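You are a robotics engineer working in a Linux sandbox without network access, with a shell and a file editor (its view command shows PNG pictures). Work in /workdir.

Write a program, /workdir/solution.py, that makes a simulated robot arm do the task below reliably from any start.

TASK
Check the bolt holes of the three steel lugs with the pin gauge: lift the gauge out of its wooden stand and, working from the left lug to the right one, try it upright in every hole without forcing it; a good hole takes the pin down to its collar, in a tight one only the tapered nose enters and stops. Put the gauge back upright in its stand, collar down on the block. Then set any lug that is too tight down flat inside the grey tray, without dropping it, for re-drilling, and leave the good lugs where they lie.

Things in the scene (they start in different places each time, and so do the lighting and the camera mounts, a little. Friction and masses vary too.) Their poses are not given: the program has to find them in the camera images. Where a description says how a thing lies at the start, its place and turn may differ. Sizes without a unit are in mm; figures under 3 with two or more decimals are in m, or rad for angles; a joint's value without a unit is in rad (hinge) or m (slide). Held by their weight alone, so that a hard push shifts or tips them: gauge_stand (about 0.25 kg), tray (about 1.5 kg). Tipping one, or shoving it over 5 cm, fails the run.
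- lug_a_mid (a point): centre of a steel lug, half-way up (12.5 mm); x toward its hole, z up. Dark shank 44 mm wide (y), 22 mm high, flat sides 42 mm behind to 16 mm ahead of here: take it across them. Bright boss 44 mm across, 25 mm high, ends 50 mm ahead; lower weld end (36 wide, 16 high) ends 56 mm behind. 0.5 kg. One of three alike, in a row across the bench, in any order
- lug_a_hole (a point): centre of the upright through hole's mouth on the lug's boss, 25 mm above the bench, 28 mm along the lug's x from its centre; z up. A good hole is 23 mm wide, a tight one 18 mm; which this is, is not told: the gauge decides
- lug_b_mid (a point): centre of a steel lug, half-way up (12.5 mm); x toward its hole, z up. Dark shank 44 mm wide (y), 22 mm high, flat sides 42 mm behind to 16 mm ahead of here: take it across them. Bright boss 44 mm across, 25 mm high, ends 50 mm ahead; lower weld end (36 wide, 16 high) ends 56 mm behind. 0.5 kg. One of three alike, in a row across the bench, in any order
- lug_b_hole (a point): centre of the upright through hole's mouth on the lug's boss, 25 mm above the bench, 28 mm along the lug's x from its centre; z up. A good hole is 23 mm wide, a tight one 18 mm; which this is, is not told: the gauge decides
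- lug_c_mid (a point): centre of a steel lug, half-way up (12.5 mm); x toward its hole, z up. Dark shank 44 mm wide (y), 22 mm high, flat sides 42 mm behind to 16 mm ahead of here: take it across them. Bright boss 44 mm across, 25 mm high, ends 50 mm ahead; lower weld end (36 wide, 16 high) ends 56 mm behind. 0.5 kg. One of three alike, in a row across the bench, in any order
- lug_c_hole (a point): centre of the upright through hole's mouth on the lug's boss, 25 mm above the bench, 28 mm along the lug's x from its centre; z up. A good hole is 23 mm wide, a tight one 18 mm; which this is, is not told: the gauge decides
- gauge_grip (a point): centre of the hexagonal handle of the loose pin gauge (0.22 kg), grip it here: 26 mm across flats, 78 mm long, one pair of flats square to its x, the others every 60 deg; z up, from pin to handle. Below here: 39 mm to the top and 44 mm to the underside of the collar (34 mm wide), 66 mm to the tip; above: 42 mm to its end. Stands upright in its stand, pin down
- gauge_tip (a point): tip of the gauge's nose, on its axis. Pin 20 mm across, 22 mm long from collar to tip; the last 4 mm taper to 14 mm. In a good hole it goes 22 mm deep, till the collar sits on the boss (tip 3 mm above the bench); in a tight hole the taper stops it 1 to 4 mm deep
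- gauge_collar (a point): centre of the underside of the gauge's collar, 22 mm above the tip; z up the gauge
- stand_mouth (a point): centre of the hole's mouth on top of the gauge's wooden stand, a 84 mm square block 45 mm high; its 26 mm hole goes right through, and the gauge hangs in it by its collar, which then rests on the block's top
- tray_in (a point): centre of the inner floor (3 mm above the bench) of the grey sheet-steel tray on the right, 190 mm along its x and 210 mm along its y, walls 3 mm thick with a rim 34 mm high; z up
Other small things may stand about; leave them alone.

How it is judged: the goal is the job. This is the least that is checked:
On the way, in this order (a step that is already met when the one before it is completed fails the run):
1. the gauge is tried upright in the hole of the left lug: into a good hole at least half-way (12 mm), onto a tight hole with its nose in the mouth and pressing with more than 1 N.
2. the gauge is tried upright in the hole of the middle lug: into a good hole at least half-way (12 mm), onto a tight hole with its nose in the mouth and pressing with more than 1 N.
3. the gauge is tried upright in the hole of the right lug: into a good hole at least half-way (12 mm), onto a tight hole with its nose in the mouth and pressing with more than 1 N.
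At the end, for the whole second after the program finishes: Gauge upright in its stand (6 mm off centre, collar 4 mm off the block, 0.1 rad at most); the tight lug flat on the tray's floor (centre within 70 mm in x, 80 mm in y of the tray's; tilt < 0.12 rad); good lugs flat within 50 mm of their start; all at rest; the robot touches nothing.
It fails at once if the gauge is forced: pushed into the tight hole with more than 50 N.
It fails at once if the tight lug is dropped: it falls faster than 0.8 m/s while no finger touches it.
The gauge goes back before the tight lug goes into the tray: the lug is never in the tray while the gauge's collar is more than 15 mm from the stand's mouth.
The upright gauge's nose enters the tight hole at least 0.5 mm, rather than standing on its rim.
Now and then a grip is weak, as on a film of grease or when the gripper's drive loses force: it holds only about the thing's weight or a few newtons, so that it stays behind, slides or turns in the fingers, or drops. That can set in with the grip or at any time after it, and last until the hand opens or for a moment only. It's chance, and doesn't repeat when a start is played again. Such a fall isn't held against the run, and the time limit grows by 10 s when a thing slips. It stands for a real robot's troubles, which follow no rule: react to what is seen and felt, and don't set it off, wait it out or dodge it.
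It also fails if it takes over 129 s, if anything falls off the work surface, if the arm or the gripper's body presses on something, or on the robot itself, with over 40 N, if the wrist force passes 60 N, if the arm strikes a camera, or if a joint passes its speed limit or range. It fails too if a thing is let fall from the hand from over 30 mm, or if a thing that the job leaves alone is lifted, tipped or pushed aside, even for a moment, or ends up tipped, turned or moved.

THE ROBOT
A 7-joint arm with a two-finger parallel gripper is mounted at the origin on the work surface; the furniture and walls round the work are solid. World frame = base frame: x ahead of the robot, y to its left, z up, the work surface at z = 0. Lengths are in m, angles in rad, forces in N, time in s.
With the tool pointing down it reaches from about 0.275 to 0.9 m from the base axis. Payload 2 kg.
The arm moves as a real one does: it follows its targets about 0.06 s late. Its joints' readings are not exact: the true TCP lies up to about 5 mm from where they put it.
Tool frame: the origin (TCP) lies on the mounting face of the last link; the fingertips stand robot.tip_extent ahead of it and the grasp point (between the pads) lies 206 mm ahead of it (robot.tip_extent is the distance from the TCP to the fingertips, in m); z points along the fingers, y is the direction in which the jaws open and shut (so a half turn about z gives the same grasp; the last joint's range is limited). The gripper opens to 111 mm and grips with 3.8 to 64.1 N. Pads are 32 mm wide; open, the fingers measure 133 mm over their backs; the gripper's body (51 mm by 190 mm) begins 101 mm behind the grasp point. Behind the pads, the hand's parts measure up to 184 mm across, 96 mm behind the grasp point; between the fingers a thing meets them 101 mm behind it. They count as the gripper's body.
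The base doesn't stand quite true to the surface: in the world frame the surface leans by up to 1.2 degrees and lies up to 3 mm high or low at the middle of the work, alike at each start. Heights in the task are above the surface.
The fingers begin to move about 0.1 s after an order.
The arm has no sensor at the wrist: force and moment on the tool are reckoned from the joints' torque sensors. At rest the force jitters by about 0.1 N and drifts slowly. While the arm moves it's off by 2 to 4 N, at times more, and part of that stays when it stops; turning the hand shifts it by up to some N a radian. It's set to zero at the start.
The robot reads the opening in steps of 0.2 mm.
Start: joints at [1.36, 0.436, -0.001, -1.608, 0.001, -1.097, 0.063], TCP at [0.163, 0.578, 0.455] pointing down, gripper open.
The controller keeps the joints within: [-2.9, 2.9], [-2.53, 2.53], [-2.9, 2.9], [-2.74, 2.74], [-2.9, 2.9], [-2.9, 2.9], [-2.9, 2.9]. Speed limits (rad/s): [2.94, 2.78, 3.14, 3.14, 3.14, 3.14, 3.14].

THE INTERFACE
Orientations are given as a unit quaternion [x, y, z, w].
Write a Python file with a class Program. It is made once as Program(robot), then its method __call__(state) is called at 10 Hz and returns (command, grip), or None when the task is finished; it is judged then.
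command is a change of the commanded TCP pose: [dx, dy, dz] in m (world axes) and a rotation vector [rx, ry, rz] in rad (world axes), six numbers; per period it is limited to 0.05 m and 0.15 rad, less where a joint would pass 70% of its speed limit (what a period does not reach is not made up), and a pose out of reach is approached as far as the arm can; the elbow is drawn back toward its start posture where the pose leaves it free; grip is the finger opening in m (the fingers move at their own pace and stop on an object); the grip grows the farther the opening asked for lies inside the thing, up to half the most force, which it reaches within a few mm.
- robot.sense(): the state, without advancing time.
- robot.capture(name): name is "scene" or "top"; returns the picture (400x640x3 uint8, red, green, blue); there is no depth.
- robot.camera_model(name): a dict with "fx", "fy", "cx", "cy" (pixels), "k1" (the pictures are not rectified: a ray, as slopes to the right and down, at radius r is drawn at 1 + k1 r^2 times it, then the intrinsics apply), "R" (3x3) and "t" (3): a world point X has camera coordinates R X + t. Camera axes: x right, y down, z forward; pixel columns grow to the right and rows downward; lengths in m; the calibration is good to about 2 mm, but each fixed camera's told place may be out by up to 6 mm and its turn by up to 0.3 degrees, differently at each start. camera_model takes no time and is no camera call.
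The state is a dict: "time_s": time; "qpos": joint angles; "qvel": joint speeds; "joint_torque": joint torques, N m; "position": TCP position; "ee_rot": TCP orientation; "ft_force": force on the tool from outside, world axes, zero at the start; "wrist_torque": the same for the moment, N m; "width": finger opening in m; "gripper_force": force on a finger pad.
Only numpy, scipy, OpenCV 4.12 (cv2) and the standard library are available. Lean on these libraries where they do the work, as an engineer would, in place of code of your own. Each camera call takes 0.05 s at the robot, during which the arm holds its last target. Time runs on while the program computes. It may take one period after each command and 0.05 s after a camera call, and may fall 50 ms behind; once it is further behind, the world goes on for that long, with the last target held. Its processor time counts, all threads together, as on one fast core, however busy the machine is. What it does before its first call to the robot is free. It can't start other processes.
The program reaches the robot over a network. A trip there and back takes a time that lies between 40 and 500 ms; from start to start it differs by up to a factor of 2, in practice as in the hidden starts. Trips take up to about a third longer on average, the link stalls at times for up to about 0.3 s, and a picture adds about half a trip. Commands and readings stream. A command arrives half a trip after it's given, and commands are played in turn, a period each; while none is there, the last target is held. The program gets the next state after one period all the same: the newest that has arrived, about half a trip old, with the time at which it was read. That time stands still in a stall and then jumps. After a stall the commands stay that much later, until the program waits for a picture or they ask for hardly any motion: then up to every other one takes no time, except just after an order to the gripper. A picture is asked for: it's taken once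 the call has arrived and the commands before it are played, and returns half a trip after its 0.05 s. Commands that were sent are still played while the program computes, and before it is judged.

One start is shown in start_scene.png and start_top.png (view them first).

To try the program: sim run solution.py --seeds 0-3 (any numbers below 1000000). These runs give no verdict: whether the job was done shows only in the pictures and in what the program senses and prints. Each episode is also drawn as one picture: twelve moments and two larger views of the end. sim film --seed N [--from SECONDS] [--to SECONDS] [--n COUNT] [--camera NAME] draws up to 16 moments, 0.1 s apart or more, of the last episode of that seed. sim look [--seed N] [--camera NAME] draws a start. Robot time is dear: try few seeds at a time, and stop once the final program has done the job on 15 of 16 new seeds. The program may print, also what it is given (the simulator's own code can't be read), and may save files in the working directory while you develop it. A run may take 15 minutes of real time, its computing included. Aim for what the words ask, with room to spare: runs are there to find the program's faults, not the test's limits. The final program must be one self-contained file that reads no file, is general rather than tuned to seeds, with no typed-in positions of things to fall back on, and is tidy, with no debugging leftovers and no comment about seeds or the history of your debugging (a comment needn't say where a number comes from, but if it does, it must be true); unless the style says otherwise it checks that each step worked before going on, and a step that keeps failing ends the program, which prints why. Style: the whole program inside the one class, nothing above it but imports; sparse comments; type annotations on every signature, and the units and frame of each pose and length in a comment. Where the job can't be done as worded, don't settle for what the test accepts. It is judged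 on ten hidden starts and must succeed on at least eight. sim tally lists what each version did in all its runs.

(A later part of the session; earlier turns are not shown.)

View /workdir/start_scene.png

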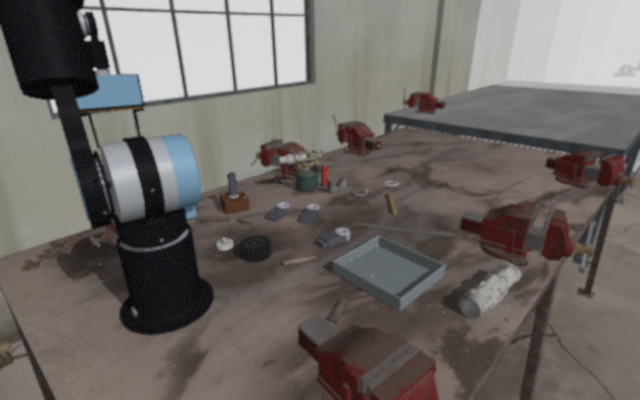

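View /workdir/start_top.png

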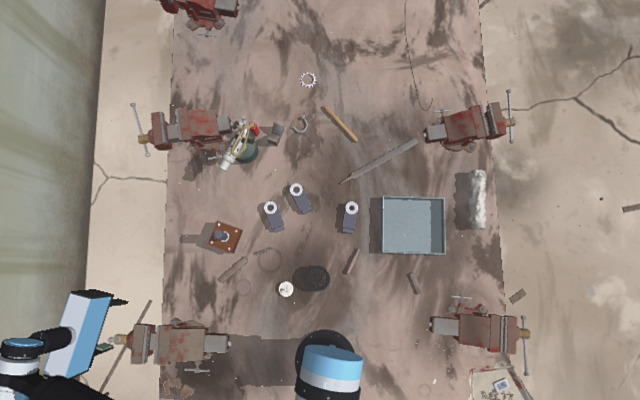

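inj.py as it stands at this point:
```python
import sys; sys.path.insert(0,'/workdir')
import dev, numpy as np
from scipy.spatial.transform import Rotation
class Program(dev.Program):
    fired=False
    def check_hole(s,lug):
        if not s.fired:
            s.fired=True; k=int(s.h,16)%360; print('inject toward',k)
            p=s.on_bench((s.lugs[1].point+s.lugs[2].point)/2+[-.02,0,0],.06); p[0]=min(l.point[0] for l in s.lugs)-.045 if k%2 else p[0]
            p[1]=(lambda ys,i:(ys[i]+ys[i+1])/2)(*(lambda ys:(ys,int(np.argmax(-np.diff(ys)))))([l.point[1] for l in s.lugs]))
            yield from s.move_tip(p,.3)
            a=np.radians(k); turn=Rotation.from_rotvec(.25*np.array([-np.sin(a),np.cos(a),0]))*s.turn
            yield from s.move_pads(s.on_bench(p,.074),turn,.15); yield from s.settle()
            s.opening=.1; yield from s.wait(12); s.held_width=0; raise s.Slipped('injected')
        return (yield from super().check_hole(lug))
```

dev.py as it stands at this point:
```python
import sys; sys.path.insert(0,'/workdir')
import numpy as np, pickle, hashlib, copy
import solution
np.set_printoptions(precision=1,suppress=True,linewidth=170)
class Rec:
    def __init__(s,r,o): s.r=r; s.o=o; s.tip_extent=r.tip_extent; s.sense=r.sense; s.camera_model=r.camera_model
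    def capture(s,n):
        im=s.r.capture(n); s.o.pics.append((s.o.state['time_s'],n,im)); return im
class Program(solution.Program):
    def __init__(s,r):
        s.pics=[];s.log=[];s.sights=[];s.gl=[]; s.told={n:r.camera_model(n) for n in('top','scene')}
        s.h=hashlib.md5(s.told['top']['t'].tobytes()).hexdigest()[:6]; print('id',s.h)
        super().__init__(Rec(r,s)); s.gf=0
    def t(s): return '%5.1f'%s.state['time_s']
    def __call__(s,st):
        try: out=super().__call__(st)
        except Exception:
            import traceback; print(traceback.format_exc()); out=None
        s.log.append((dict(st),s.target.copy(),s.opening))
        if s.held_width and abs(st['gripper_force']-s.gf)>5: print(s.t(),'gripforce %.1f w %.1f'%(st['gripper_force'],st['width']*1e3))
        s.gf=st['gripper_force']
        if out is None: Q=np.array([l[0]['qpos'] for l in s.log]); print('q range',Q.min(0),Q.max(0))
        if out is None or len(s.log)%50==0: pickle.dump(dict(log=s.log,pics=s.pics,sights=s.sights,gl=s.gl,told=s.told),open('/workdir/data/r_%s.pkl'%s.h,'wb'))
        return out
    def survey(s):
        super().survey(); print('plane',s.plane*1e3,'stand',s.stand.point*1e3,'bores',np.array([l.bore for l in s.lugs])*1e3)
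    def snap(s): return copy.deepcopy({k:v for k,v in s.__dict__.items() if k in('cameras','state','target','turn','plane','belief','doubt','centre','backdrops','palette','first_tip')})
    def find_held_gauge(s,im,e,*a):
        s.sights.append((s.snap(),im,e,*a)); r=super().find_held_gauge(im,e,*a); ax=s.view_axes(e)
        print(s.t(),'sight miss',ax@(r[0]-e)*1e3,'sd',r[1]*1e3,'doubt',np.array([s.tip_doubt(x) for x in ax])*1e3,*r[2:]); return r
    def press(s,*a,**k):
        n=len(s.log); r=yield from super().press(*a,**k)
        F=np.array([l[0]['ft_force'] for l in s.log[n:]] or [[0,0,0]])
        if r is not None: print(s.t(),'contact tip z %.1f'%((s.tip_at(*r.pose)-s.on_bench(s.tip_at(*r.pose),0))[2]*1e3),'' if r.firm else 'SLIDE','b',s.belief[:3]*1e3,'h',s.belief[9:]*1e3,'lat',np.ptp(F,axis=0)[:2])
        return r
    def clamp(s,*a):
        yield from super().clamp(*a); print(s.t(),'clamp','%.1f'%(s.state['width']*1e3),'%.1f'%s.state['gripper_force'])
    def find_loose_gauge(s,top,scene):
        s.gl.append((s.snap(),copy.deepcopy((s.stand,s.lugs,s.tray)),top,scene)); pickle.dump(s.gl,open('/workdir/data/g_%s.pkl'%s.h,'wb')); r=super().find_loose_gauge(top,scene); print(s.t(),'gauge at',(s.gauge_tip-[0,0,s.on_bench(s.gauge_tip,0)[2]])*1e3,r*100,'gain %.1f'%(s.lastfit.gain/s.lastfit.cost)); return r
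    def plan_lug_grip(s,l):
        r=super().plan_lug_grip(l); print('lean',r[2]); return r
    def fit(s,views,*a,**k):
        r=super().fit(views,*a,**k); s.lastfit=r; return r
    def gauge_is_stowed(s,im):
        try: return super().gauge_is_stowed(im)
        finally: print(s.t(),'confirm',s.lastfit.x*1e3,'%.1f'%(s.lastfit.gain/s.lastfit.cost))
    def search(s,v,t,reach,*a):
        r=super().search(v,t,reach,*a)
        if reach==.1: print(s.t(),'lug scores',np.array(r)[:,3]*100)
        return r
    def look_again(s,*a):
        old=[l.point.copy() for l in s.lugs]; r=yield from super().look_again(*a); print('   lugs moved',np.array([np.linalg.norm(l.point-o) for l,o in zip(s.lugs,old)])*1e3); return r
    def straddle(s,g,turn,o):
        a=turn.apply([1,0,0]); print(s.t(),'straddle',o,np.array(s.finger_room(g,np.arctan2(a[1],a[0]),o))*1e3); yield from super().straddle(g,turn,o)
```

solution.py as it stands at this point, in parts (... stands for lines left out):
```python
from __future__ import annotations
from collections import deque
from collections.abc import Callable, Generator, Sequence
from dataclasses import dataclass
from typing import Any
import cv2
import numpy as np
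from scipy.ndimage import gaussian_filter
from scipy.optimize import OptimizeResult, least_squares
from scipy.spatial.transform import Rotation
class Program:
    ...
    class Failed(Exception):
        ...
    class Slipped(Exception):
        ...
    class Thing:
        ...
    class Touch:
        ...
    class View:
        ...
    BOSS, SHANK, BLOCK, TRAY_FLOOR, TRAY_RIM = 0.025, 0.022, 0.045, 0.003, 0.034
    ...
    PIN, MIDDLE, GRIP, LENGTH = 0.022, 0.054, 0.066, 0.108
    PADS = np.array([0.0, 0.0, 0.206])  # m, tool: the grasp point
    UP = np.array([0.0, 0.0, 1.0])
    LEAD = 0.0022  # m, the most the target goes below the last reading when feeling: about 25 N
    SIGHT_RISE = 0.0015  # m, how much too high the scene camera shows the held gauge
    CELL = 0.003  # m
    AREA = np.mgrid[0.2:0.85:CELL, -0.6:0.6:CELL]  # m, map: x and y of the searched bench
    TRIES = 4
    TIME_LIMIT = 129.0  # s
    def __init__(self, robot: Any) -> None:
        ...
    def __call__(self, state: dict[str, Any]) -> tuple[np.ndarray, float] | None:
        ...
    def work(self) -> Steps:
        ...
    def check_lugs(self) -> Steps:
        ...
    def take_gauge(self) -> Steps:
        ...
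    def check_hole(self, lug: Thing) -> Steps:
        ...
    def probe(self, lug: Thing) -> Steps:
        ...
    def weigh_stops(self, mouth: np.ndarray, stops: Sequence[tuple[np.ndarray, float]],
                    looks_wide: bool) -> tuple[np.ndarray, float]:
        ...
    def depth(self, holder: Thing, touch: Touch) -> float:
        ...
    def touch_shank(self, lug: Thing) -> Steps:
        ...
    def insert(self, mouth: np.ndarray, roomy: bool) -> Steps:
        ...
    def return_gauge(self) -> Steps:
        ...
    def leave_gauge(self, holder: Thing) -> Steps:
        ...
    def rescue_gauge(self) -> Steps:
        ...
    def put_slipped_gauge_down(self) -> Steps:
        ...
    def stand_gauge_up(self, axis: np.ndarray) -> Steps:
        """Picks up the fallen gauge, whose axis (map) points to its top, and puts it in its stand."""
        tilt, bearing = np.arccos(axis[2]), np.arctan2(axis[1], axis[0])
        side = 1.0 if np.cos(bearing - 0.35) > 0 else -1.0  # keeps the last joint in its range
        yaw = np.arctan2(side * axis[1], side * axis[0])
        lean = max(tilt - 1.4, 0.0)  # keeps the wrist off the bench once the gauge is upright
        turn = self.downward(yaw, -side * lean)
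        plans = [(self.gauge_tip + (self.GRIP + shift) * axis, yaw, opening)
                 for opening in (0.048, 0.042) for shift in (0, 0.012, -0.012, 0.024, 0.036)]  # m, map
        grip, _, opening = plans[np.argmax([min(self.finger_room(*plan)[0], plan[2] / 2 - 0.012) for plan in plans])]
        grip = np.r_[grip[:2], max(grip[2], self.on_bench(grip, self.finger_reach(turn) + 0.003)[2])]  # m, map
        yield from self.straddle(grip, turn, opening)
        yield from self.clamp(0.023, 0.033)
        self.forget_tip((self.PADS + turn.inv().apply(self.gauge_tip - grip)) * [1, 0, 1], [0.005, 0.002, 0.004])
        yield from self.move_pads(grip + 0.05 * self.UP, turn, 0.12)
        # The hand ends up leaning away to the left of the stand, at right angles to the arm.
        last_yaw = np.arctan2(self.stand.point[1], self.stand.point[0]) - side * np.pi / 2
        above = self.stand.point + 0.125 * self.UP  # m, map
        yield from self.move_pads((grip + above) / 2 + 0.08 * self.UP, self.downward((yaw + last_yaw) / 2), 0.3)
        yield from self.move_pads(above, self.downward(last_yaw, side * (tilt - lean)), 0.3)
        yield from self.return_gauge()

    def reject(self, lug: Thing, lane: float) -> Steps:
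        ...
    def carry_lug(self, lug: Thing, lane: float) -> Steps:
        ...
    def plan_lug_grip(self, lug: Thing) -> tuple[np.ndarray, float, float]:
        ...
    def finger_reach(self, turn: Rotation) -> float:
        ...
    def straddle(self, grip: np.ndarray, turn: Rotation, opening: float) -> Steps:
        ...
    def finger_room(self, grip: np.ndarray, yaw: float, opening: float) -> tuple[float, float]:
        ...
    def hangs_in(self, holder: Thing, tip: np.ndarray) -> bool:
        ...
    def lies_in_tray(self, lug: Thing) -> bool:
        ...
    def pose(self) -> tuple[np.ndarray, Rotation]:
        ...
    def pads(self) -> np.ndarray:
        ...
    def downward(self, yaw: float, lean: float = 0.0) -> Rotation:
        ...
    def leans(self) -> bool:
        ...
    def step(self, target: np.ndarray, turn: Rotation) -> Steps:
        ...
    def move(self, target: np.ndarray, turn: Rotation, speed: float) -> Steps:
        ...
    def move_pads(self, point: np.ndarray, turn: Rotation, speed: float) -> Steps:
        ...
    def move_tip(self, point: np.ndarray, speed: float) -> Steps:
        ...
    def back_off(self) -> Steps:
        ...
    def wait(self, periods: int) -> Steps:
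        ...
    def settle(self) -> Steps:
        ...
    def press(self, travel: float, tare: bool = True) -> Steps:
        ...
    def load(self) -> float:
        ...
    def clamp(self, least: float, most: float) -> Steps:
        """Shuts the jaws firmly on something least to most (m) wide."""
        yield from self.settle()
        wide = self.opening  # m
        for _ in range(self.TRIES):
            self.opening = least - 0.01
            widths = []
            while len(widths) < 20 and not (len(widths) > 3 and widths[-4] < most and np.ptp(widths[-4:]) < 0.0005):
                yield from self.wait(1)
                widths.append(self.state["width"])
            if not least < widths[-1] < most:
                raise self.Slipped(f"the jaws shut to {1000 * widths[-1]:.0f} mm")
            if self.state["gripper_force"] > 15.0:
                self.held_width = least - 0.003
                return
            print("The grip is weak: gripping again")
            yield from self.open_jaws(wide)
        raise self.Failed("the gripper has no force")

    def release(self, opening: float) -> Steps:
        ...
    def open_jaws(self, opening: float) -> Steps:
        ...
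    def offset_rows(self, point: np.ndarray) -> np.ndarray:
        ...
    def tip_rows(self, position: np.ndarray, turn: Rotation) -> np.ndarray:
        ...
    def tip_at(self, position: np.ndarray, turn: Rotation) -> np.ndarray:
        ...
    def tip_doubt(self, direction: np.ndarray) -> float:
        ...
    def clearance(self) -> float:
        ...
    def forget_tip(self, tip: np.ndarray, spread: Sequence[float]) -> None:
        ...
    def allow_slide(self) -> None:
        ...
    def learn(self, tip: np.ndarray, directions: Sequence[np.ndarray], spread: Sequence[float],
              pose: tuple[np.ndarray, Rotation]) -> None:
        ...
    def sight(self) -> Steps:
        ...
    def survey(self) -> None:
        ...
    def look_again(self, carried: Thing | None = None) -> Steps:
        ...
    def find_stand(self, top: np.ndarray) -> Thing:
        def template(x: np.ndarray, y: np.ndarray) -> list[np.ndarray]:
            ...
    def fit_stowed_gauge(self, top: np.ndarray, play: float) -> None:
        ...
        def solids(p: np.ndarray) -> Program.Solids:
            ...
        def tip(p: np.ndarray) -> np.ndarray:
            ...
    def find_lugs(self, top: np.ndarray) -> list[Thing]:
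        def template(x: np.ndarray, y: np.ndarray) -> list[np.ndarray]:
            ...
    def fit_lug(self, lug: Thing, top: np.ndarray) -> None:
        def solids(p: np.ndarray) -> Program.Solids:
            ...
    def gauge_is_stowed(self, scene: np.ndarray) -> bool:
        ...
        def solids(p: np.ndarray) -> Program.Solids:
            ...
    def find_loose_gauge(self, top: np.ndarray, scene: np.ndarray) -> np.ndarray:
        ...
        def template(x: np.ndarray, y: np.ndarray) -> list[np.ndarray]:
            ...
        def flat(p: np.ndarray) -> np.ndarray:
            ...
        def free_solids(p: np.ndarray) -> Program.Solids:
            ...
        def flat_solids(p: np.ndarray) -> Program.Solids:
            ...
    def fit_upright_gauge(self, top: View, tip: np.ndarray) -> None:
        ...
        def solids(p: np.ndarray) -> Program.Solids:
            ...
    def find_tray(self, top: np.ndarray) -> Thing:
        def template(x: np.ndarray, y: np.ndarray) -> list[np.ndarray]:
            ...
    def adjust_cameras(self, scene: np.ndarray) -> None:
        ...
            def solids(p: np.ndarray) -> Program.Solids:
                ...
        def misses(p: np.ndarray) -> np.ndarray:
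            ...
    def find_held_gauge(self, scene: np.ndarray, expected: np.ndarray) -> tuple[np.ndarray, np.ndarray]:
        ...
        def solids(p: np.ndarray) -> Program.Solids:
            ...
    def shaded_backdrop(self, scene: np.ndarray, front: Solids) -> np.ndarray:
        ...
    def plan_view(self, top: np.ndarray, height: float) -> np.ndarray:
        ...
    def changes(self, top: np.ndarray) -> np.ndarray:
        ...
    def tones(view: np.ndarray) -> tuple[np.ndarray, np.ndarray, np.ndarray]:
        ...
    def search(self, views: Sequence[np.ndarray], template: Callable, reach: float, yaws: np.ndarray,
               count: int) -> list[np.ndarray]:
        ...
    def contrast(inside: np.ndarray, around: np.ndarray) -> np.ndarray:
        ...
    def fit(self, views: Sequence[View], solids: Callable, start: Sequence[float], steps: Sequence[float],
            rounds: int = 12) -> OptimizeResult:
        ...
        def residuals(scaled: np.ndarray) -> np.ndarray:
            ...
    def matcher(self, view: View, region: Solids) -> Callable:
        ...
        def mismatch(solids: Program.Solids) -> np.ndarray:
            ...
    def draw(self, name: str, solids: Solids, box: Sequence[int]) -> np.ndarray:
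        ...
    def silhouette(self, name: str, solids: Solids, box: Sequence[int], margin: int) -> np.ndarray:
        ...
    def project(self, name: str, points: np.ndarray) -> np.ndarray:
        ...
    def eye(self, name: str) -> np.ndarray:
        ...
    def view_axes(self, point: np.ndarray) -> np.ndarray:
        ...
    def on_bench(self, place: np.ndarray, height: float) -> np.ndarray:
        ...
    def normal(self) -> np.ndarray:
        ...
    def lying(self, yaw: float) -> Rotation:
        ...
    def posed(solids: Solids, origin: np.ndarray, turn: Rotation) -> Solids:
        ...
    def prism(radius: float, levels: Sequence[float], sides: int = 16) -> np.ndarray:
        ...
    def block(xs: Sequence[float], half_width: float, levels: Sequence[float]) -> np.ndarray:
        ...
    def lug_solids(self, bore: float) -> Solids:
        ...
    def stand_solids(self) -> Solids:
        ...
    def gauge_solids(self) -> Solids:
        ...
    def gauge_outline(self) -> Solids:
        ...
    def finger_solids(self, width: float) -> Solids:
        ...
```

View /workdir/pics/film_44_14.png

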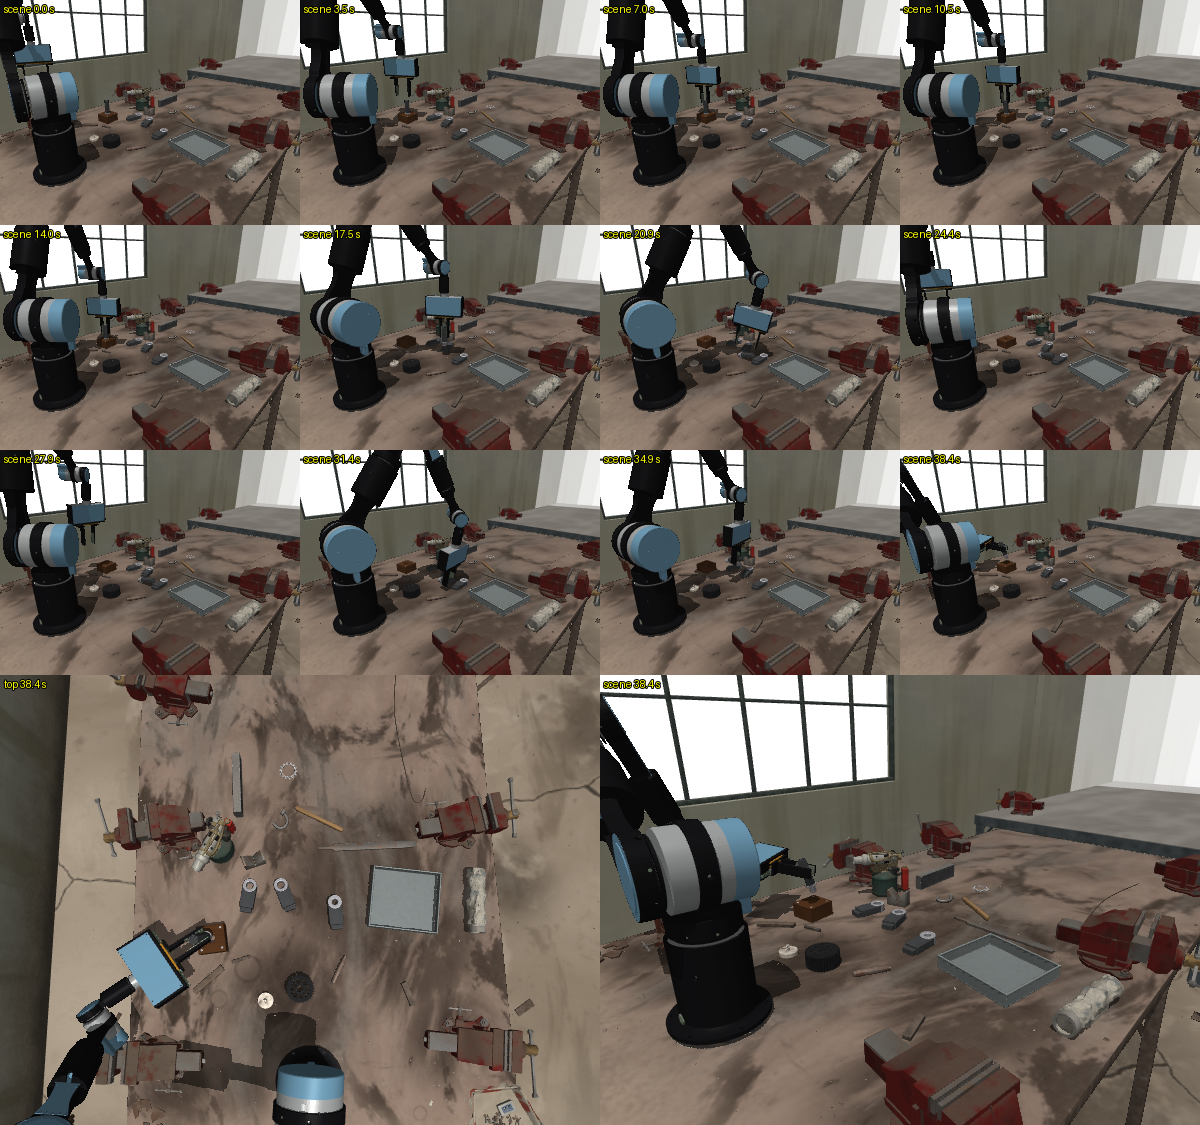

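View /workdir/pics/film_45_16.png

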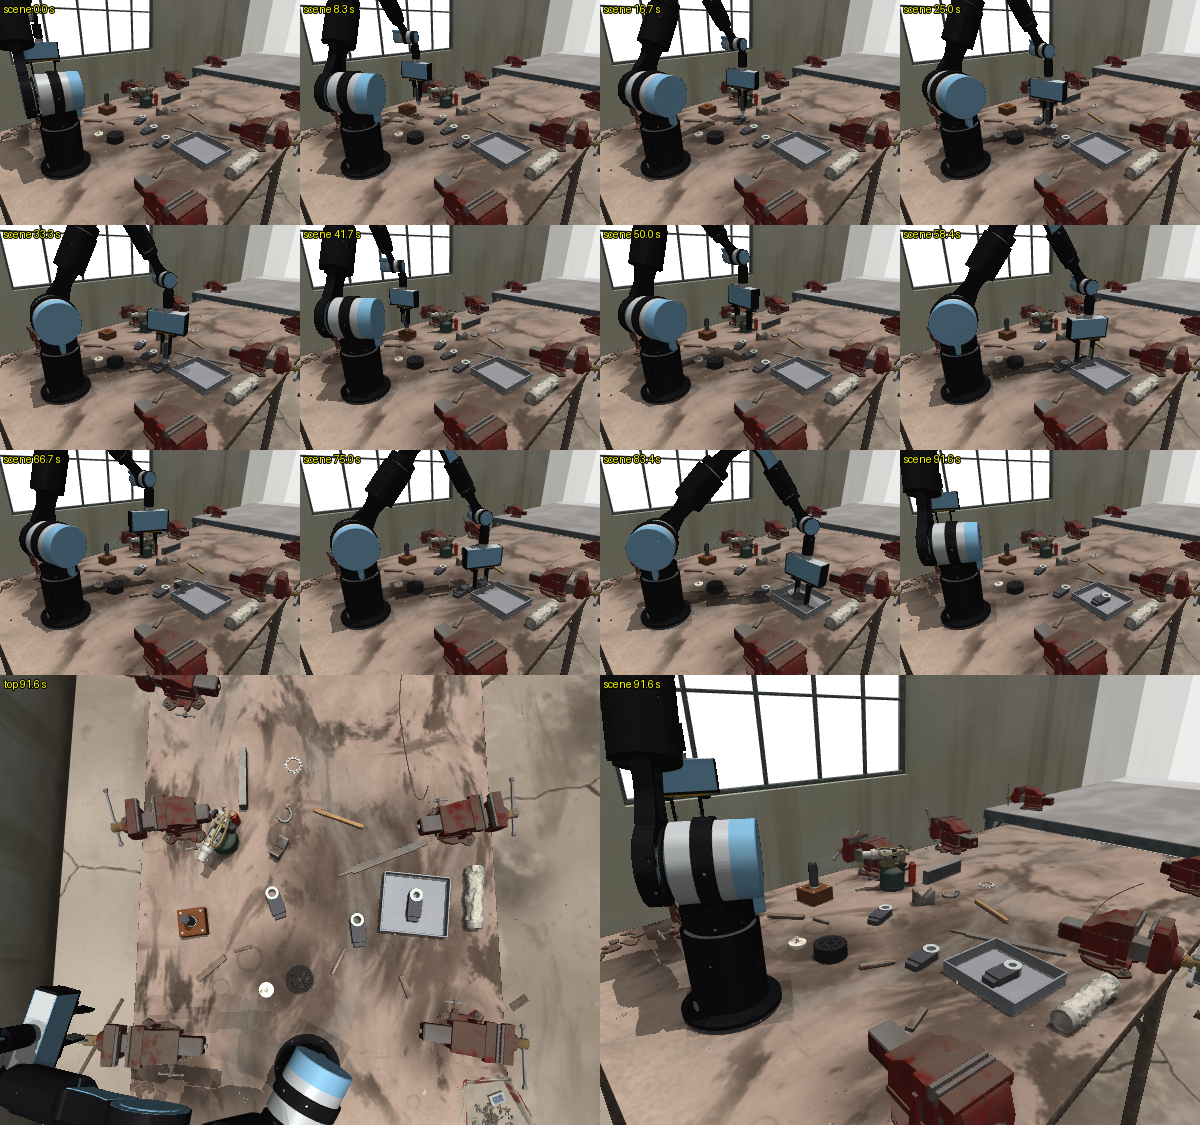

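```bash
cd /workdir; python3 - <<'E'
exec(open('ed.py').read())
between("        # The hand ends up leaning away","        above = self.stand.point + 0.125",'''        # The hand ends up nearly level, left of the stand, the wrist (0.39 m back) 0.33 m ahead of the base.
        away = np.arccos(np.clip((0.33 - self.stand.point[0]) / 0.39, -0.55, 0.0))
        last_yaw = away - np.pi * (side > 0)
''')
rep('["gripper_force"] > 15.0','["gripper_force"] > 25.0')
done()
E
sim run inj.py --seeds 14 | grep -v -e 'sight miss' -e 'lug scores'| cut -c1-150; cat -n solution.py | sed -n 1,520p; awk 'length>120' solution.py | wc -l
```

```text
seed 14: ran (128.28 s, 2.66 s of it while the program computed)
  peaks (forces smoothed over 0.04 s; joint_speed as a share of its limit): {'wrist_N': 22.95, 'joint_speed': 0.56}
  printed:
    id 200a57
    plane [ 0.2  7.2 12.3] stand [423.5 282.1  46.5] bores [25.5 25.4 19.2]
      5.9 clamp 28.6 31.9
    inject toward 279
     11.4 gripforce 9.9 w 29.0
     11.6 gripforce 0.1 w 67.0
    Recovering: injected
       lugs moved [0.1 0.1 0.2]
     16.1 confirm [-1.  15.6] -0.4
     16.1 gauge at [454.3  21.   17.3] [ 26.7 -96.3  -3.9] gain 1.4
     16.1 straddle 0.048 [17.  0.]
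     24.7 clamp 28.8 31.9
     37.8 contact tip z 40.9  b [ 6.3 -4.4  1.7] h [ 56.9  -1.3 213. ] lat [2.8 4.2]
     43.5 contact tip z 42.5  b [ 6.3 -4.4  1.7] h [ 56.9  -1.3 213. ] lat [2.5 4.2]
     55.5 contact tip z 24.9  b [ 6.3 -4.4  1.7] h [ 56.9  -1.3 213. ] lat [3.8 3.2]
       lugs moved [0. 0. 0.]
     61.0 confirm [0.8 0.7] 6.8
     66.5 clamp 26.6 32.0
     76.2 contact tip z 5.4  b [ 6.1 -6.3  1.6] h [ -1.1  -0.2 271.9] lat [3.8 2.3]
    Lug 1 from the left is good
     85.5 contact tip z 2.8  b [ 5.9 -6.9  2.2] h [ -0.9  -0.3 272.9] lat [4.6 1.6]
    Lug 2 from the left is good
     93.2 contact tip z 21.6  b [ 5.9 -6.9  2.2] h [ -0.9  -0.3 272.8] lat [6.2 4.6]
     96.7 contact tip z 21.3  b [ 5.9 -6.9  2.2] h [ -0.9  -0.3 272.8] lat [2.  2.5]
    The gauge stops 2.8 mm deep
    Lug 3 from the left is tight
    108.5 contact tip z 22.7  b [ 5.9 -6.9  2.1] h [ -0.7  -0.3 272.7] lat [5.3 2.8]
    110.2 confirm [0.4 0.4] 2.2
    lean 0.0
    110.2 straddle 0.08199999999999999 [18.9  0. ]
    115.8 clamp 43.8 32.0
    124.5 contact tip z -47.1  b [ 5.9 -6.9  2.1] h [ -0.7  -0.3 272.7] lat [3.3 4.4]
    No time is left for a look at the lug in the tray
    Done: 1 of 3 lugs set aside
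    q range [-0.5  0.1 -0.3 -2.1 -0.6 -1.7 -2.3] [ 1.4  1.3  0.3 -1.4  0.3 -0.5  0.3]
seed 14 drawn, picture: /workdir/pics/film_47_14.png
1 run
     1	from __future__ import annotations
     2	
     3	from collections import deque
     4	from collections.abc import Callable, Generator, Sequence
     5	from dataclasses import dataclass
     6	from typing import Any
     7	
     8	import cv2
     9	import numpy as np
    10	from scipy.ndimage import gaussian_filter
    11	from scipy.optimize import OptimizeResult, least_squares
    12	from scipy.spatial.transform import Rotation
    13	
    14	
    15	class Program:
    16	    """Gauges three lugs from left to right and sets the tight ones in the tray.
    17	
    18	    Lengths are in m, angles in rad, forces in N, pixels are (column, row). Frames:
    19	      map   the world frame as the two cameras, adjusted to each other, see it
    20	      arm   the world frame as the joint readings give it, some mm off the map
    21	      tool  origin at the TCP, z along the fingers, y along the jaws' travel
    22	    """
    23	
    24	    Steps = Generator[np.ndarray, None, Any]  # yields one command a period
    25	    Solids = list[np.ndarray]  # convex bodies as corner points, the hindmost first
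    26	
    27	    class Failed(Exception):
    28	        """The job cannot go on."""
    29	
    30	    class Slipped(Exception):
    31	        """The thing in the hand has moved or is gone."""
    32	
    33	    @dataclass(eq=False)
    34	    class Thing:
    35	        point: np.ndarray  # m, map: centre of the hole's mouth, or of the tray's floor
    36	        yaw: float  # rad, map
    37	        bore: float = 0.0  # m, the hole's width as it looks from above
    38	
    39	    @dataclass
    40	    class Touch:
    41	        pose: tuple[np.ndarray, Rotation]  # m, arm: the TCP where it was stopped, or where the sliding began
    42	        firm: bool  # false if the held thing gave way in the fingers
    43	
    44	    @dataclass
    45	    class View:
    46	        camera: str
    47	        picture: np.ndarray
    48	        backdrop: np.ndarray | None = None  # the same view without the gauge
    49	        hidden: Sequence[np.ndarray] = ()  # m, map: solids whose pixels are left out
    50	        palette: np.ndarray | None = None  # the expected colour of each solid
    51	
    52	    # Heights above the bench, m.
    53	    BOSS, SHANK, BLOCK, TRAY_FLOOR, TRAY_RIM = 0.025, 0.022, 0.045, 0.003, 0.034
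    54	    # Distances from the gauge's tip along its axis, m.
    55	    PIN, MIDDLE, GRIP, LENGTH = 0.022, 0.054, 0.066, 0.108
    56	    PADS = np.array([0.0, 0.0, 0.206])  # m, tool: the grasp point
    57	    UP = np.array([0.0, 0.0, 1.0])
    58	    LEAD = 0.0022  # m, the most the target goes below the last reading when feeling: about 25 N
    59	    SIGHT_RISE = 0.0015  # m, how much too high the scene camera shows the held gauge
    60	    CELL = 0.003  # m
    61	    AREA = np.mgrid[0.2:0.85:CELL, -0.6:0.6:CELL]  # m, map: x and y of the searched bench
    62	    TRIES = 4
    63	    TIME_LIMIT = 129.0  # s
    64	
    65	    def __init__(self, robot: Any) -> None:
    66	        self.robot = robot
    67	        self.cameras = {name: dict(robot.camera_model(name)) for name in ("top", "scene")}
    68	        self.state = robot.sense()
    69	        self.target, self.turn = self.home = self.pose()  # m, arm: the commanded TCP
    70	        self.opening = float(self.state["width"])  # m
    71	        self.held_width = 0.0  # m, the least opening that still holds the thing carried
    72	        self.forces: deque[float] = deque(maxlen=12)  # the latest upward forces
    73	        self.tare = 0.0  # the upward force read when touching nothing
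    74	        self.centre = np.zeros(3)  # m, map: the middle of the work
    75	        self.plane = np.zeros(3)  # map: the bench's height there (m), its slopes along x and y
    76	        # Kalman state: arm minus map (m), its gradients along x and y, the gauge's tip (m, tool).
    77	        self.belief = np.zeros(12)
    78	        self.doubt = np.diag(np.square([0.004] * 5 + [0.008] + [0.004] * 3 + [0.01] * 3))
    79	        self.steps = self.work()
    80	
    81	    def __call__(self, state: dict[str, Any]) -> tuple[np.ndarray, float] | None:
    82	        self.state = state
    83	        self.forces.append(state["ft_force"][2])
    84	        try:
    85	            return next(self.steps), self.opening
    86	        except StopIteration:
    87	            return None
    88	        except self.Failed as reason:
    89	            print(f"Stopped: {reason}")
    90	            return None
    91	
    92	    # ---- The job ----
    93	
    94	    def work(self) -> Steps:
    95	        self.survey()
    96	        rejects = yield from self.check_lugs()
    97	        for i, lug in enumerate(rejects):
    98	            yield from self.reject(lug, 0.064 * (i - (len(rejects) - 1) / 2))
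    99	        print(f"Done: {len(rejects)} of {len(self.lugs)} lugs set aside")
   100	
   101	    def check_lugs(self) -> Steps:
   102	        """Gauges the lugs, puts the gauge back and returns the tight lugs."""
   103	        tight: dict[Program.Thing, bool] = {}
   104	        for attempt in range(self.TRIES):
   105	            try:
   106	                if attempt:
   107	                    yield from self.rescue_gauge()
   108	                waiting = self.lugs[len(tight):]
   109	                if waiting or not self.hangs_in(self.stand, self.gauge_tip):
   110	                    yield from self.take_gauge()
   111	                    for lug in waiting:
   112	                        tight[lug] = yield from self.check_hole(lug)
   113	                        print(f"Lug {len(tight)} from the left is {'tight' if tight[lug] else 'good'}")
   114	                    yield from self.return_gauge()
   115	                yield from self.back_off()
   116	                if not self.gauge_is_stowed(self.robot.capture("scene")):
   117	                    raise self.Slipped("the gauge does not show in its stand")
   118	                return [lug for lug in self.lugs if tight[lug]]
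   119	            except self.Slipped as reason:
   120	                print(f"Recovering: {reason}")
   121	        raise self.Failed("the gauge keeps slipping")
   122	
   123	    def take_gauge(self) -> Steps:
   124	        """Grips the upright gauge across its flats and lifts it clear."""
   125	        tip = self.gauge_tip  # m, map
   126	        grip = tip + self.GRIP * self.normal()  # m, map
   127	        view = self.lugs[1].point - self.eye("scene")
   128	        heading = np.arctan2(view[1], view[0]) - 0.15  # the scene camera looks between the fingers
   129	        yaw = heading + (self.gauge_yaw - heading) % (np.pi / 3) - np.pi / 6
   130	        self.opening = 0.065
   131	        if np.linalg.norm(self.pads() - grip) > 0.06:
   132	            yield from self.move_pads(self.on_bench(grip, 0.17), self.downward(yaw), 0.45)
   133	        yield from self.move_pads(grip, self.turn, 0.15)
   134	        yield from self.clamp(0.023, 0.033)
   135	        self.forget_tip(self.PADS + self.GRIP * self.UP, [0.01, 0.0007, 0.01])
   136	        # Closing shifts the gauge along the jaws' travel only.
   137	        self.learn(tip, [self.turn.apply([1, 0, 0]), self.UP], [0.0008, 0.0005], self.pose())
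   138	        taken = self.pose()
   139	        yield from self.move_tip(self.on_bench(tip, 0.07), 0.1)
   140	        yield from self.sight()
   141	        if self.hangs_in(self.stand, tip):
   142	            # Past the pin's play in the hole, that shift takes the stand along.
   143	            shift = (self.tip_at(*taken) - self.stand.point) * [1, 1, 0]  # m, map
   144	            self.stand.point = self.stand.point + shift * (1 - 0.002 / max(np.linalg.norm(shift), 0.002))
   145	
   146	    def check_hole(self, lug: Thing) -> Steps:
   147	        """Tries the gauge in the lug's hole and returns whether that is tight."""
   148	        above = lug.point + 0.04 * self.UP  # m, map
   149	        yield from self.move_tip(above, 0.28)
   150	        yield from self.sight()
   151	        tight = yield from self.probe(lug)
   152	        yield from self.move_tip(above, 0.12)
   153	        yield from self.sight()  # the depths count only if the gauge kept its place in the hand
   154	        return tight
   155	
   156	    def probe(self, lug: Thing) -> Steps:
   157	        """Feels for the hole and returns whether the gauge stops with only its nose in it."""
   158	        looks_wide = lug.bore > 0.0214
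   159	        spot, stops = lug.point, []
   160	        for _ in range(16):
   161	            touch = yield from self.insert(spot, looks_wide)
   162	            if touch is None:
   163	                raise self.Slipped("the gauge meets no resistance")
   164	            depth = self.depth(lug, touch)
   165	            if abs(depth - self.PIN) < 0.004:
   166	                if touch.firm:
   167	                    self.learn(lug.point - self.PIN * self.UP, np.eye(3), [0.003, 0.003, 0.0003], touch.pose)
   168	                else:
   169	                    print("The gauge slides in the fingers: gripping it again in the hole")
   170	                    yield from self.leave_gauge(lug)
   171	                    yield from self.take_gauge()
   172	                return False
   173	            if not touch.firm or not -0.004 < depth < 0.007:
   174	                raise self.Slipped(f"the gauge slides or stops at a depth of {1000 * depth:.0f} mm")
   175	            yield from self.move_tip(spot + 0.006 * self.UP, 0.08)
   176	            if not stops:
   177	                yield from self.touch_shank(lug)
   178	                yield from self.move_tip(spot + 0.006 * self.UP, 0.1)
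   179	                depth = self.depth(lug, touch)
   180	            print(f"The gauge stops {1000 * depth:.1f} mm deep")
   181	            if not -0.002 < depth < 0.005:
   182	                raise self.Slipped("the depths do not agree")
   183	            stops.append((spot, depth))
   184	            spot, chance_tight = self.weigh_stops(lug.point, stops, looks_wide)
   185	            if chance_tight > 0.8 and np.max([stop[1] for stop in stops]) > 0.0012:
   186	                self.learn(lug.point, np.eye(3)[:2], [0.002, 0.002], touch.pose)
   187	                return True
   188	        raise self.Failed("the gauge's nose does not find the hole")
   189	
   190	    def weigh_stops(self, mouth: np.ndarray, stops: Sequence[tuple[np.ndarray, float]],
   191	                    looks_wide: bool) -> tuple[np.ndarray, float]:
   192	        """The best spot (m, map) to try next and the chance that the hole is tight.
   193	
   194	        A stop is a spot (m, map) and a depth (m). The nearer the spot is to the hole's centre,
   195	        the deeper the taper goes; it can also catch on the edge of a good hole.
   196	        """
   197	        across = self.view_axes(mouth)[0]
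   198	        grid = np.moveaxis(np.mgrid[-0.009:0.0091:0.00025, -0.009:0.0091:0.00025], 0, -1)  # m
   199	        centres = mouth + grid @ [np.cross(self.UP, across), across]  # m, map
   200	        prior = (1 + ((grid / [0.002, 0.0013]) ** 2).sum(axis=-1) / 5) ** -3.5  # least sure along the line of sight
   201	        odds = []
   202	        for bore, share in ((0.018, 1.0), (0.023, 3.0 if looks_wide else 0.05)):
   203	            chance = share * prior
   204	            for spot, depth in stops:
   205	                room = bore / 2 - 0.007 - np.linalg.norm((centres - spot)[..., :2], axis=-1)  # m, round the tip
   206	                deeper = depth - np.maximum(room, 0) * 4 / 3  # m, as when the taper draws the lug in
   207	                chance = chance * (np.exp(-0.5 * (deeper / 0.00035) ** 2) + 0.2 * ((room > 0) & (deeper > 0)) + 0.001)
   208	            odds.append(chance)
   209	        promise = gaussian_filter(odds[0], 3) + gaussian_filter(odds[1], 4)
   210	        for spot, _ in stops:
   211	            promise[np.linalg.norm((centres - spot)[..., :2], axis=-1) < 0.0012] = 0.0
   212	        best = np.unravel_index(promise.argmax(), promise.shape)
   213	        return centres[best], odds[0].sum() / np.sum(odds)
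   214	
   215	    def depth(self, holder: Thing, touch: Touch) -> float:
   216	        """How far (m) the gauge's tip was below the holder's mouth."""
   217	        return holder.point[2] - self.tip_at(*touch.pose)[2]
   218	
   219	    def touch_shank(self, lug: Thing) -> Steps:
   220	        """Touches the flat shank, which gives the zero for depths in the hole beside it."""
   221	        spot = self.on_bench(lug.point + self.lying(lug.yaw).apply([-0.04, 0, 0]), self.SHANK)  # m, map
   222	        yield from self.move_tip(spot + 0.009 * self.UP, 0.1)
   223	        yield from self.move_tip(spot + self.clearance() * self.UP, 0.08)
   224	        touch = yield from self.press(self.clearance() + 0.005)
   225	        if touch is None or not touch.firm:
   226	            raise self.Slipped("the gauge slides in the fingers")
   227	        self.learn(spot, [self.UP], [0.0001], touch.pose)
< truncated lines 268-327 >
..., 0.07), 0.08)
   288	        self.allow_slide()
   289	        yield from self.sight()
   290	        tip = self.tip_at(*self.pose())  # m, map
   291	        for holder in (self.stand, *self.lugs):
   292	            if self.hangs_in(holder, tip):
   293	                yield from self.press(tip[2] - holder.point[2] + self.PIN + 0.002)
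   294	                yield from self.leave_gauge(holder)
   295	                return
   296	        yield from self.move_tip(self.on_bench(tip, 0.07), 0.08)
   297	        yield from self.move_tip(self.stand.point + 0.025 * self.UP, 0.2)
   298	        self.allow_slide()
   299	        yield from self.return_gauge()
   300	
   301	    def stand_gauge_up(self, axis: np.ndarray) -> Steps:
   302	        """Picks up the fallen gauge, whose axis (map) points to its top, and puts it in its stand."""
   303	        tilt, bearing = np.arccos(axis[2]), np.arctan2(axis[1], axis[0])
   304	        side = 1.0 if np.cos(bearing - 0.35) > 0 else -1.0  # keeps the last joint in its range
   305	        yaw = np.arctan2(side * axis[1], side * axis[0])
   306	        lean = max(tilt - 1.4, 0.0)  # keeps the wrist off the bench once the gauge is upright
   307	        turn = self.downward(yaw, -side * lean)
   308	        plans = [(self.gauge_tip + (self.GRIP + shift) * axis, yaw, opening)
   309	                 for opening in (0.048, 0.042) for shift in (0, 0.012, -0.012, 0.024, 0.036)]  # m, map
   310	        grip, _, opening = plans[np.argmax([min(self.finger_room(*plan)[0], plan[2] / 2 - 0.012) for plan in plans])]
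   311	        grip = np.r_[grip[:2], max(grip[2], self.on_bench(grip, self.finger_reach(turn) + 0.003)[2])]  # m, map
   312	        yield from self.straddle(grip, turn, opening)
   313	        yield from self.clamp(0.023, 0.033)
   314	        self.forget_tip((self.PADS + turn.inv().apply(self.gauge_tip - grip)) * [1, 0, 1], [0.005, 0.002, 0.004])
   315	        yield from self.move_pads(grip + 0.05 * self.UP, turn, 0.12)
   316	        # The hand ends up nearly level, left of the stand, the wrist (0.39 m back) 0.33 m ahead of the base.
   317	        away = np.arccos(np.clip((0.33 - self.stand.point[0]) / 0.39, -0.55, 0.0))
   318	        last_yaw = away - np.pi * (side > 0)
   319	        above = self.stand.point + 0.125 * self.UP  # m, map
   320	        yield from self.move_pads((grip + above) / 2 + 0.08 * self.UP, self.downward((yaw + last_yaw) / 2), 0.3)
   321	        yield from self.move_pads(above, self.downward(last_yaw, side * (tilt - lean)), 0.3)
   322	        yield from self.return_gauge()
   323	
   324	    def reject(self, lug: Thing, lane: float) -> Steps:
   325	        """Sets the lug in the tray, lane (m) to the left of its centre."""
   326	        for _ in range(self.TRIES):
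   327	            try:
   328	                yield from self.carry_lug(lug, lane)
   329	                if self.state["time_s"] > self.TIME_LIMIT - 9:
   330	                    print("No time is left for a look at the lug in the tray")
   331	                    yield from self.back_off()
   332	                    return
   333	            except self.Slipped as reason:
   334	                print(f"Recovering: {reason}")
   335	            yield from self.look_again(lug)
   336	            if self.lies_in_tray(lug):
   337	                return
   338	        raise self.Failed("the tight lug does not get into the tray")
   339	
   340	    def carry_lug(self, lug: Thing, lane: float) -> Steps:
   341	        """Takes the lug across its shank to lane (m) left of the tray's centre and lets it down."""
   342	        grip, yaw, lean = self.plan_lug_grip(lug)
   343	        openings = np.arange(0.058, 0.085, 0.004)  # m
   344	        opening = openings[np.argmax([self.finger_room(grip, yaw, width)[0] for width in openings])]
   345	        yield from self.straddle(grip, self.downward(yaw, lean), opening)
   346	        yield from self.clamp(0.04, 0.05)
   347	        # The jaws stop higher than planned if the lug rests on something.
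   348	        raised = max(self.pads()[2] - grip[2], 0.0)  # m
   349	        height = grip[2] - self.on_bench(grip, 0.0)[2] + raised + self.TRAY_FLOOR  # m, above the bench
   350	        goal = self.on_bench(self.tray.point + self.lying(self.tray.yaw).apply([0, lane, 0]), height)  # m, map
   351	        yield from self.move(self.target + 0.06 * self.UP, self.turn, 0.1)
   352	        yield from self.move_pads(goal + 0.057 * self.UP, self.downward(self.tray.yaw, lean), 0.25)
   353	        yield from self.move_pads(goal + 0.012 * self.UP, self.turn, 0.08)
   354	        yield from self.press(0.018 + raised)
   355	        yield from self.release(0.062)
   356	
   357	    def plan_lug_grip(self, lug: Thing) -> tuple[np.ndarray, float, float]:
   358	        """Grasp point (m, map), yaw and least lean (rad) that keep the wide hand off the stowed gauge."""
   359	        yaw = (lug.yaw + np.pi / 2) % np.pi - np.pi / 2
   360	        gauge = self.gauge_tip + np.outer(np.linspace(0, self.LENGTH - 0.008, 20), self.UP)  # m, map
   361	        plans, gaps = [], []
   362	        # A larger lean toward the base would stretch the wrist into its singularity.
   363	        for lean in (0.0, 0.15, -0.15, 0.3, -0.3, -0.45):
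   364	            turn = self.downward(yaw, lean)
   365	            for behind in (0.03, 0.024, 0.04, 0.053):  # m, from the hole
   366	                grip = lug.point + self.lying(lug.yaw).apply([-behind, 0, 0])
   367	                grip = self.on_bench(grip, self.finger_reach(turn) + 0.005)  # m, map
   368	                x, y, z = turn.inv().apply(gauge - grip).T  # m, tool axes
   369	                outside = np.maximum([abs(x) - 0.0255, abs(y) - 0.095, z + 0.096], 0)  # m, of the hand's body
   370	                plans.append((grip, yaw, lean))
   371	                gaps.append(min(np.linalg.norm(outside, axis=0).min() - 0.015, 0.01))
   372	        if max(gaps) < 0.003:
   373	            raise self.Failed("the lug lies too close to the gauge's stand")
   374	        return plans[np.argmax(gaps)]
   375	
   376	    def finger_reach(self, turn: Rotation) -> float:
   377	        """How far (m) the fingers reach below the grasp point."""
   378	        return -(turn.apply(np.vstack(self.finger_solids(0.0)) - self.PADS) @ self.normal()).min()
   379	
   380	    def straddle(self, grip: np.ndarray, turn: Rotation, opening: float) -> Steps:
   381	        """Lowers the jaws, at opening (m), to grip (m, map), feeling past anything close by."""
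   382	        ahead = turn.apply([1, 0, 0])
   383	        _, height = self.finger_room(grip, np.arctan2(ahead[1], ahead[0]), opening)  # m
   384	        self.opening = opening
   385	        yield from self.move_pads(self.on_bench(grip, 0.17), turn, 0.45)
   386	        if height:
   387	            yield from self.move_pads(self.on_bench(grip, height + self.finger_reach(turn) + 0.004), turn, 0.2)
   388	            if (yield from self.press(0.01 + 0.032 * abs(ahead[2]))) is not None:
   389	                print("A finger lands on something: gripping at this height")
   390	                yield from self.move(self.pose()[0] + 0.002 * self.UP, turn, 0.05)
   391	                return
   392	        yield from self.move_pads(grip, turn, 0.15)
   393	
   394	    def finger_room(self, grip: np.ndarray, yaw: float, opening: float) -> tuple[float, float]:
   395	        """The gap (m) from fingers at grip (m, map) to the nearest thing, and the height (m) of any close by."""
   396	        corners = np.mgrid[-0.016:0.017:0.008, 0:0.012:0.011, 0:1].reshape(3, -1).T + [0, opening / 2, 0]
   397	        fingers = grip + self.lying(yaw).apply(np.r_[corners, -corners])
   398	        # Each thing with its outline's centre along its x, its half sizes and its height (m).
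   399	        boxes = [(lug, -0.031, [0.053, 0.022], self.BOSS) for lug in self.lugs]
   400	        boxes += [(self.stand, 0.0, [0.042, 0.042], self.BLOCK), (self.tray, 0.0, [0.097, 0.107], self.TRAY_RIM)]
   401	        gaps = []
   402	        for thing, centre, half, height in boxes:
   403	            local = self.lying(thing.yaw).inv().apply(fingers - thing.point)[:, :2] - [centre, 0]
   404	            outside = (np.abs(local) - half).max(axis=1)
   405	            gaps.append(((np.abs(outside) if thing is self.tray else outside).min(), height))
   406	        return min(gaps)[0], max((height for gap, height in gaps if gap < 0.011), default=0.0)
   407	
   408	    def hangs_in(self, holder: Thing, tip: np.ndarray) -> bool:
   409	        """Whether a gauge with its tip there (m, map) has its pin in the holder's hole."""
   410	        return np.linalg.norm((tip - holder.point)[:2]) < 0.009 and tip[2] < holder.point[2] - 0.008
   411	
   412	    def lies_in_tray(self, lug: Thing) -> bool:
   413	        outline = np.vstack(self.posed(self.lug_solids(lug.bore), lug.point, self.lying(lug.yaw)))  # m, map
   414	        local = self.lying(self.tray.yaw).inv().apply(outline - self.tray.point)
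   415	        return bool((np.abs(local[:, :2]) < [0.098, 0.108]).all())
   416	
   417	    # ---- Motion ----
   418	
   419	    def pose(self) -> tuple[np.ndarray, Rotation]:
   420	        """The TCP as last read (m, arm)."""
   421	        return np.array(self.state["position"]), Rotation.from_quat(self.state["ee_rot"])
   422	
   423	    def pads(self) -> np.ndarray:
   424	        """The commanded grasp point (m, map)."""
   425	        point = self.target + self.turn.apply(self.PADS)
   426	        return point - self.offset_rows(point) @ self.belief[:9]
   427	
   428	    def downward(self, yaw: float, lean: float = 0.0) -> Rotation:
   429	        """The hand with its x at yaw (rad, map), its fingers swung by lean (rad) from down toward x."""
   430	        return self.lying(yaw) * Rotation.from_euler("XY", [np.pi, lean])
   431	
   432	    def leans(self) -> bool:
   433	        return self.turn.apply(self.UP)[2] > -np.cos(0.1)
   434	
   435	    def step(self, target: np.ndarray, turn: Rotation) -> Steps:
   436	        """One period toward a TCP pose (m, arm), watching the grip."""
   437	        command = np.r_[target - self.target, (turn * self.turn.inv()).as_rotvec()]
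   438	        self.target, self.turn = target, turn
   439	        yield command
   440	        if self.state["width"] < self.held_width:
   441	            self.held_width = 0.0
   442	            raise self.Slipped("the hand is empty")
   443	
   444	    def move(self, target: np.ndarray, turn: Rotation, speed: float) -> Steps:
   445	        """A straight minimum-jerk move of the TCP (m, arm) at up to speed (m/s)."""
   446	        start, first = self.target, self.turn
   447	        swing = (turn * first.inv()).as_rotvec()
   448	        seconds = max(np.linalg.norm(target - start) / speed, np.linalg.norm(swing) / 1.3, 0.15)
   449	        for phase in np.linspace(0, 1, int(np.ceil(18.75 * seconds)) + 1)[1:]:
   450	            share = phase ** 3 * (10 - 15 * phase + 6 * phase ** 2)
   451	            yield from self.step(start + share * (target - start), Rotation.from_rotvec(share * swing) * first)
   452	
   453	    def move_pads(self, point: np.ndarray, turn: Rotation, speed: float) -> Steps:
   454	        """Brings the grasp point to point (m, map)."""
   455	        offset = self.offset_rows(point) @ self.belief[:9]
   456	        yield from self.move(point + offset - turn.apply(self.PADS), turn, speed)
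   457	
   458	    def move_tip(self, point: np.ndarray, speed: float) -> Steps:
   459	        """Brings the held gauge's tip to point (m, map)."""
   460	        target = self.target
   461	        for _ in range(2):
   462	            target = target + point - self.tip_at(target, self.turn)
   463	        yield from self.move(target, self.turn, speed)
   464	
   465	    def back_off(self) -> Steps:
   466	        """Raises the open hand clear of everything on the bench and sets it upright."""
   467	        pads = self.pads()  # m, map
   468	        rise = max(self.on_bench(pads, 0.175)[2] - pads[2], 0.0) * self.UP  # m
   469	        yield from self.move(self.target + rise, self.turn, 0.25)
   470	        if self.leans():
   471	            jaws = self.turn.apply([0, 1, 0])
   472	            yield from self.move_pads(pads + rise + 0.04 * self.UP, self.downward(np.arctan2(jaws[0], -jaws[1])), 0.35)
   473	
   474	    def wait(self, periods: int) -> Steps:
   475	        for _ in range(periods):
   476	            yield from self.step(self.target, self.turn)
   477	
   478	    def settle(self) -> Steps:
   479	        """Waits until the readings show the TCP on its target, making up any shortfall."""
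   480	        target, turn = self.target, self.turn
   481	        for _ in range(self.TRIES):
   482	            arrived = 0
   483	            for _ in range(20):
   484	                position, rotation = self.pose()
   485	                arrived += (np.linalg.norm(position - target) < 0.001
   486	                            and (rotation * turn.inv()).magnitude() < 0.01)
   487	                if arrived == 2:
   488	                    return
   489	                yield from self.wait(1)
   490	            self.target, self.turn = self.pose()
   491	            yield from self.move(target, turn, 0.1)
   492	        raise self.Failed("the arm does not reach its target")
   493	
   494	    def press(self, travel: float, tare: bool = True) -> Steps:
   495	        """Feels down by at most travel (m) and returns the Touch, or None if there is none.
   496	
   497	        Readings come late, so it is the target's lead over them that keeps the force gentle.
   498	        """
   499	        floor = self.target[2] - travel  # m, arm
   500	        if tare:
   501	            yield from self.settle()
   502	            self.tare = np.median(self.forces)
   503	        free, pressed = self.pose(), []
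   504	        for _ in range(int(travel / 0.0001) + 30):
   505	            height = self.state["position"][2]  # m, arm
   506	            pressed = [*pressed, height] if self.forces[-1] - self.tare > 10.0 else []
   507	            if len(pressed) > 3 and pressed[-4] - height < 0.0002:
   508	                return self.Touch(self.pose(), True)
   509	            if self.load() < 4.5:
   510	                free = self.pose()
   511	            elif not pressed and free[0][2] - height > 0.003:
   512	                return self.Touch(free, False)
   513	            if height < floor:
   514	                return None
   515	            wanted = max(height, floor) - self.LEAD * (0.85 if pressed else 1.0)  # m, arm
   516	            yield from self.step(self.target - np.clip(self.target[2] - wanted, 0, 0.0008) * self.UP, self.turn)
   517	        raise self.Failed("the arm does not follow its target")
   518	
   519	    def load(self) -> float:
   520	        """The smoothed upward force of contact."""
0
```

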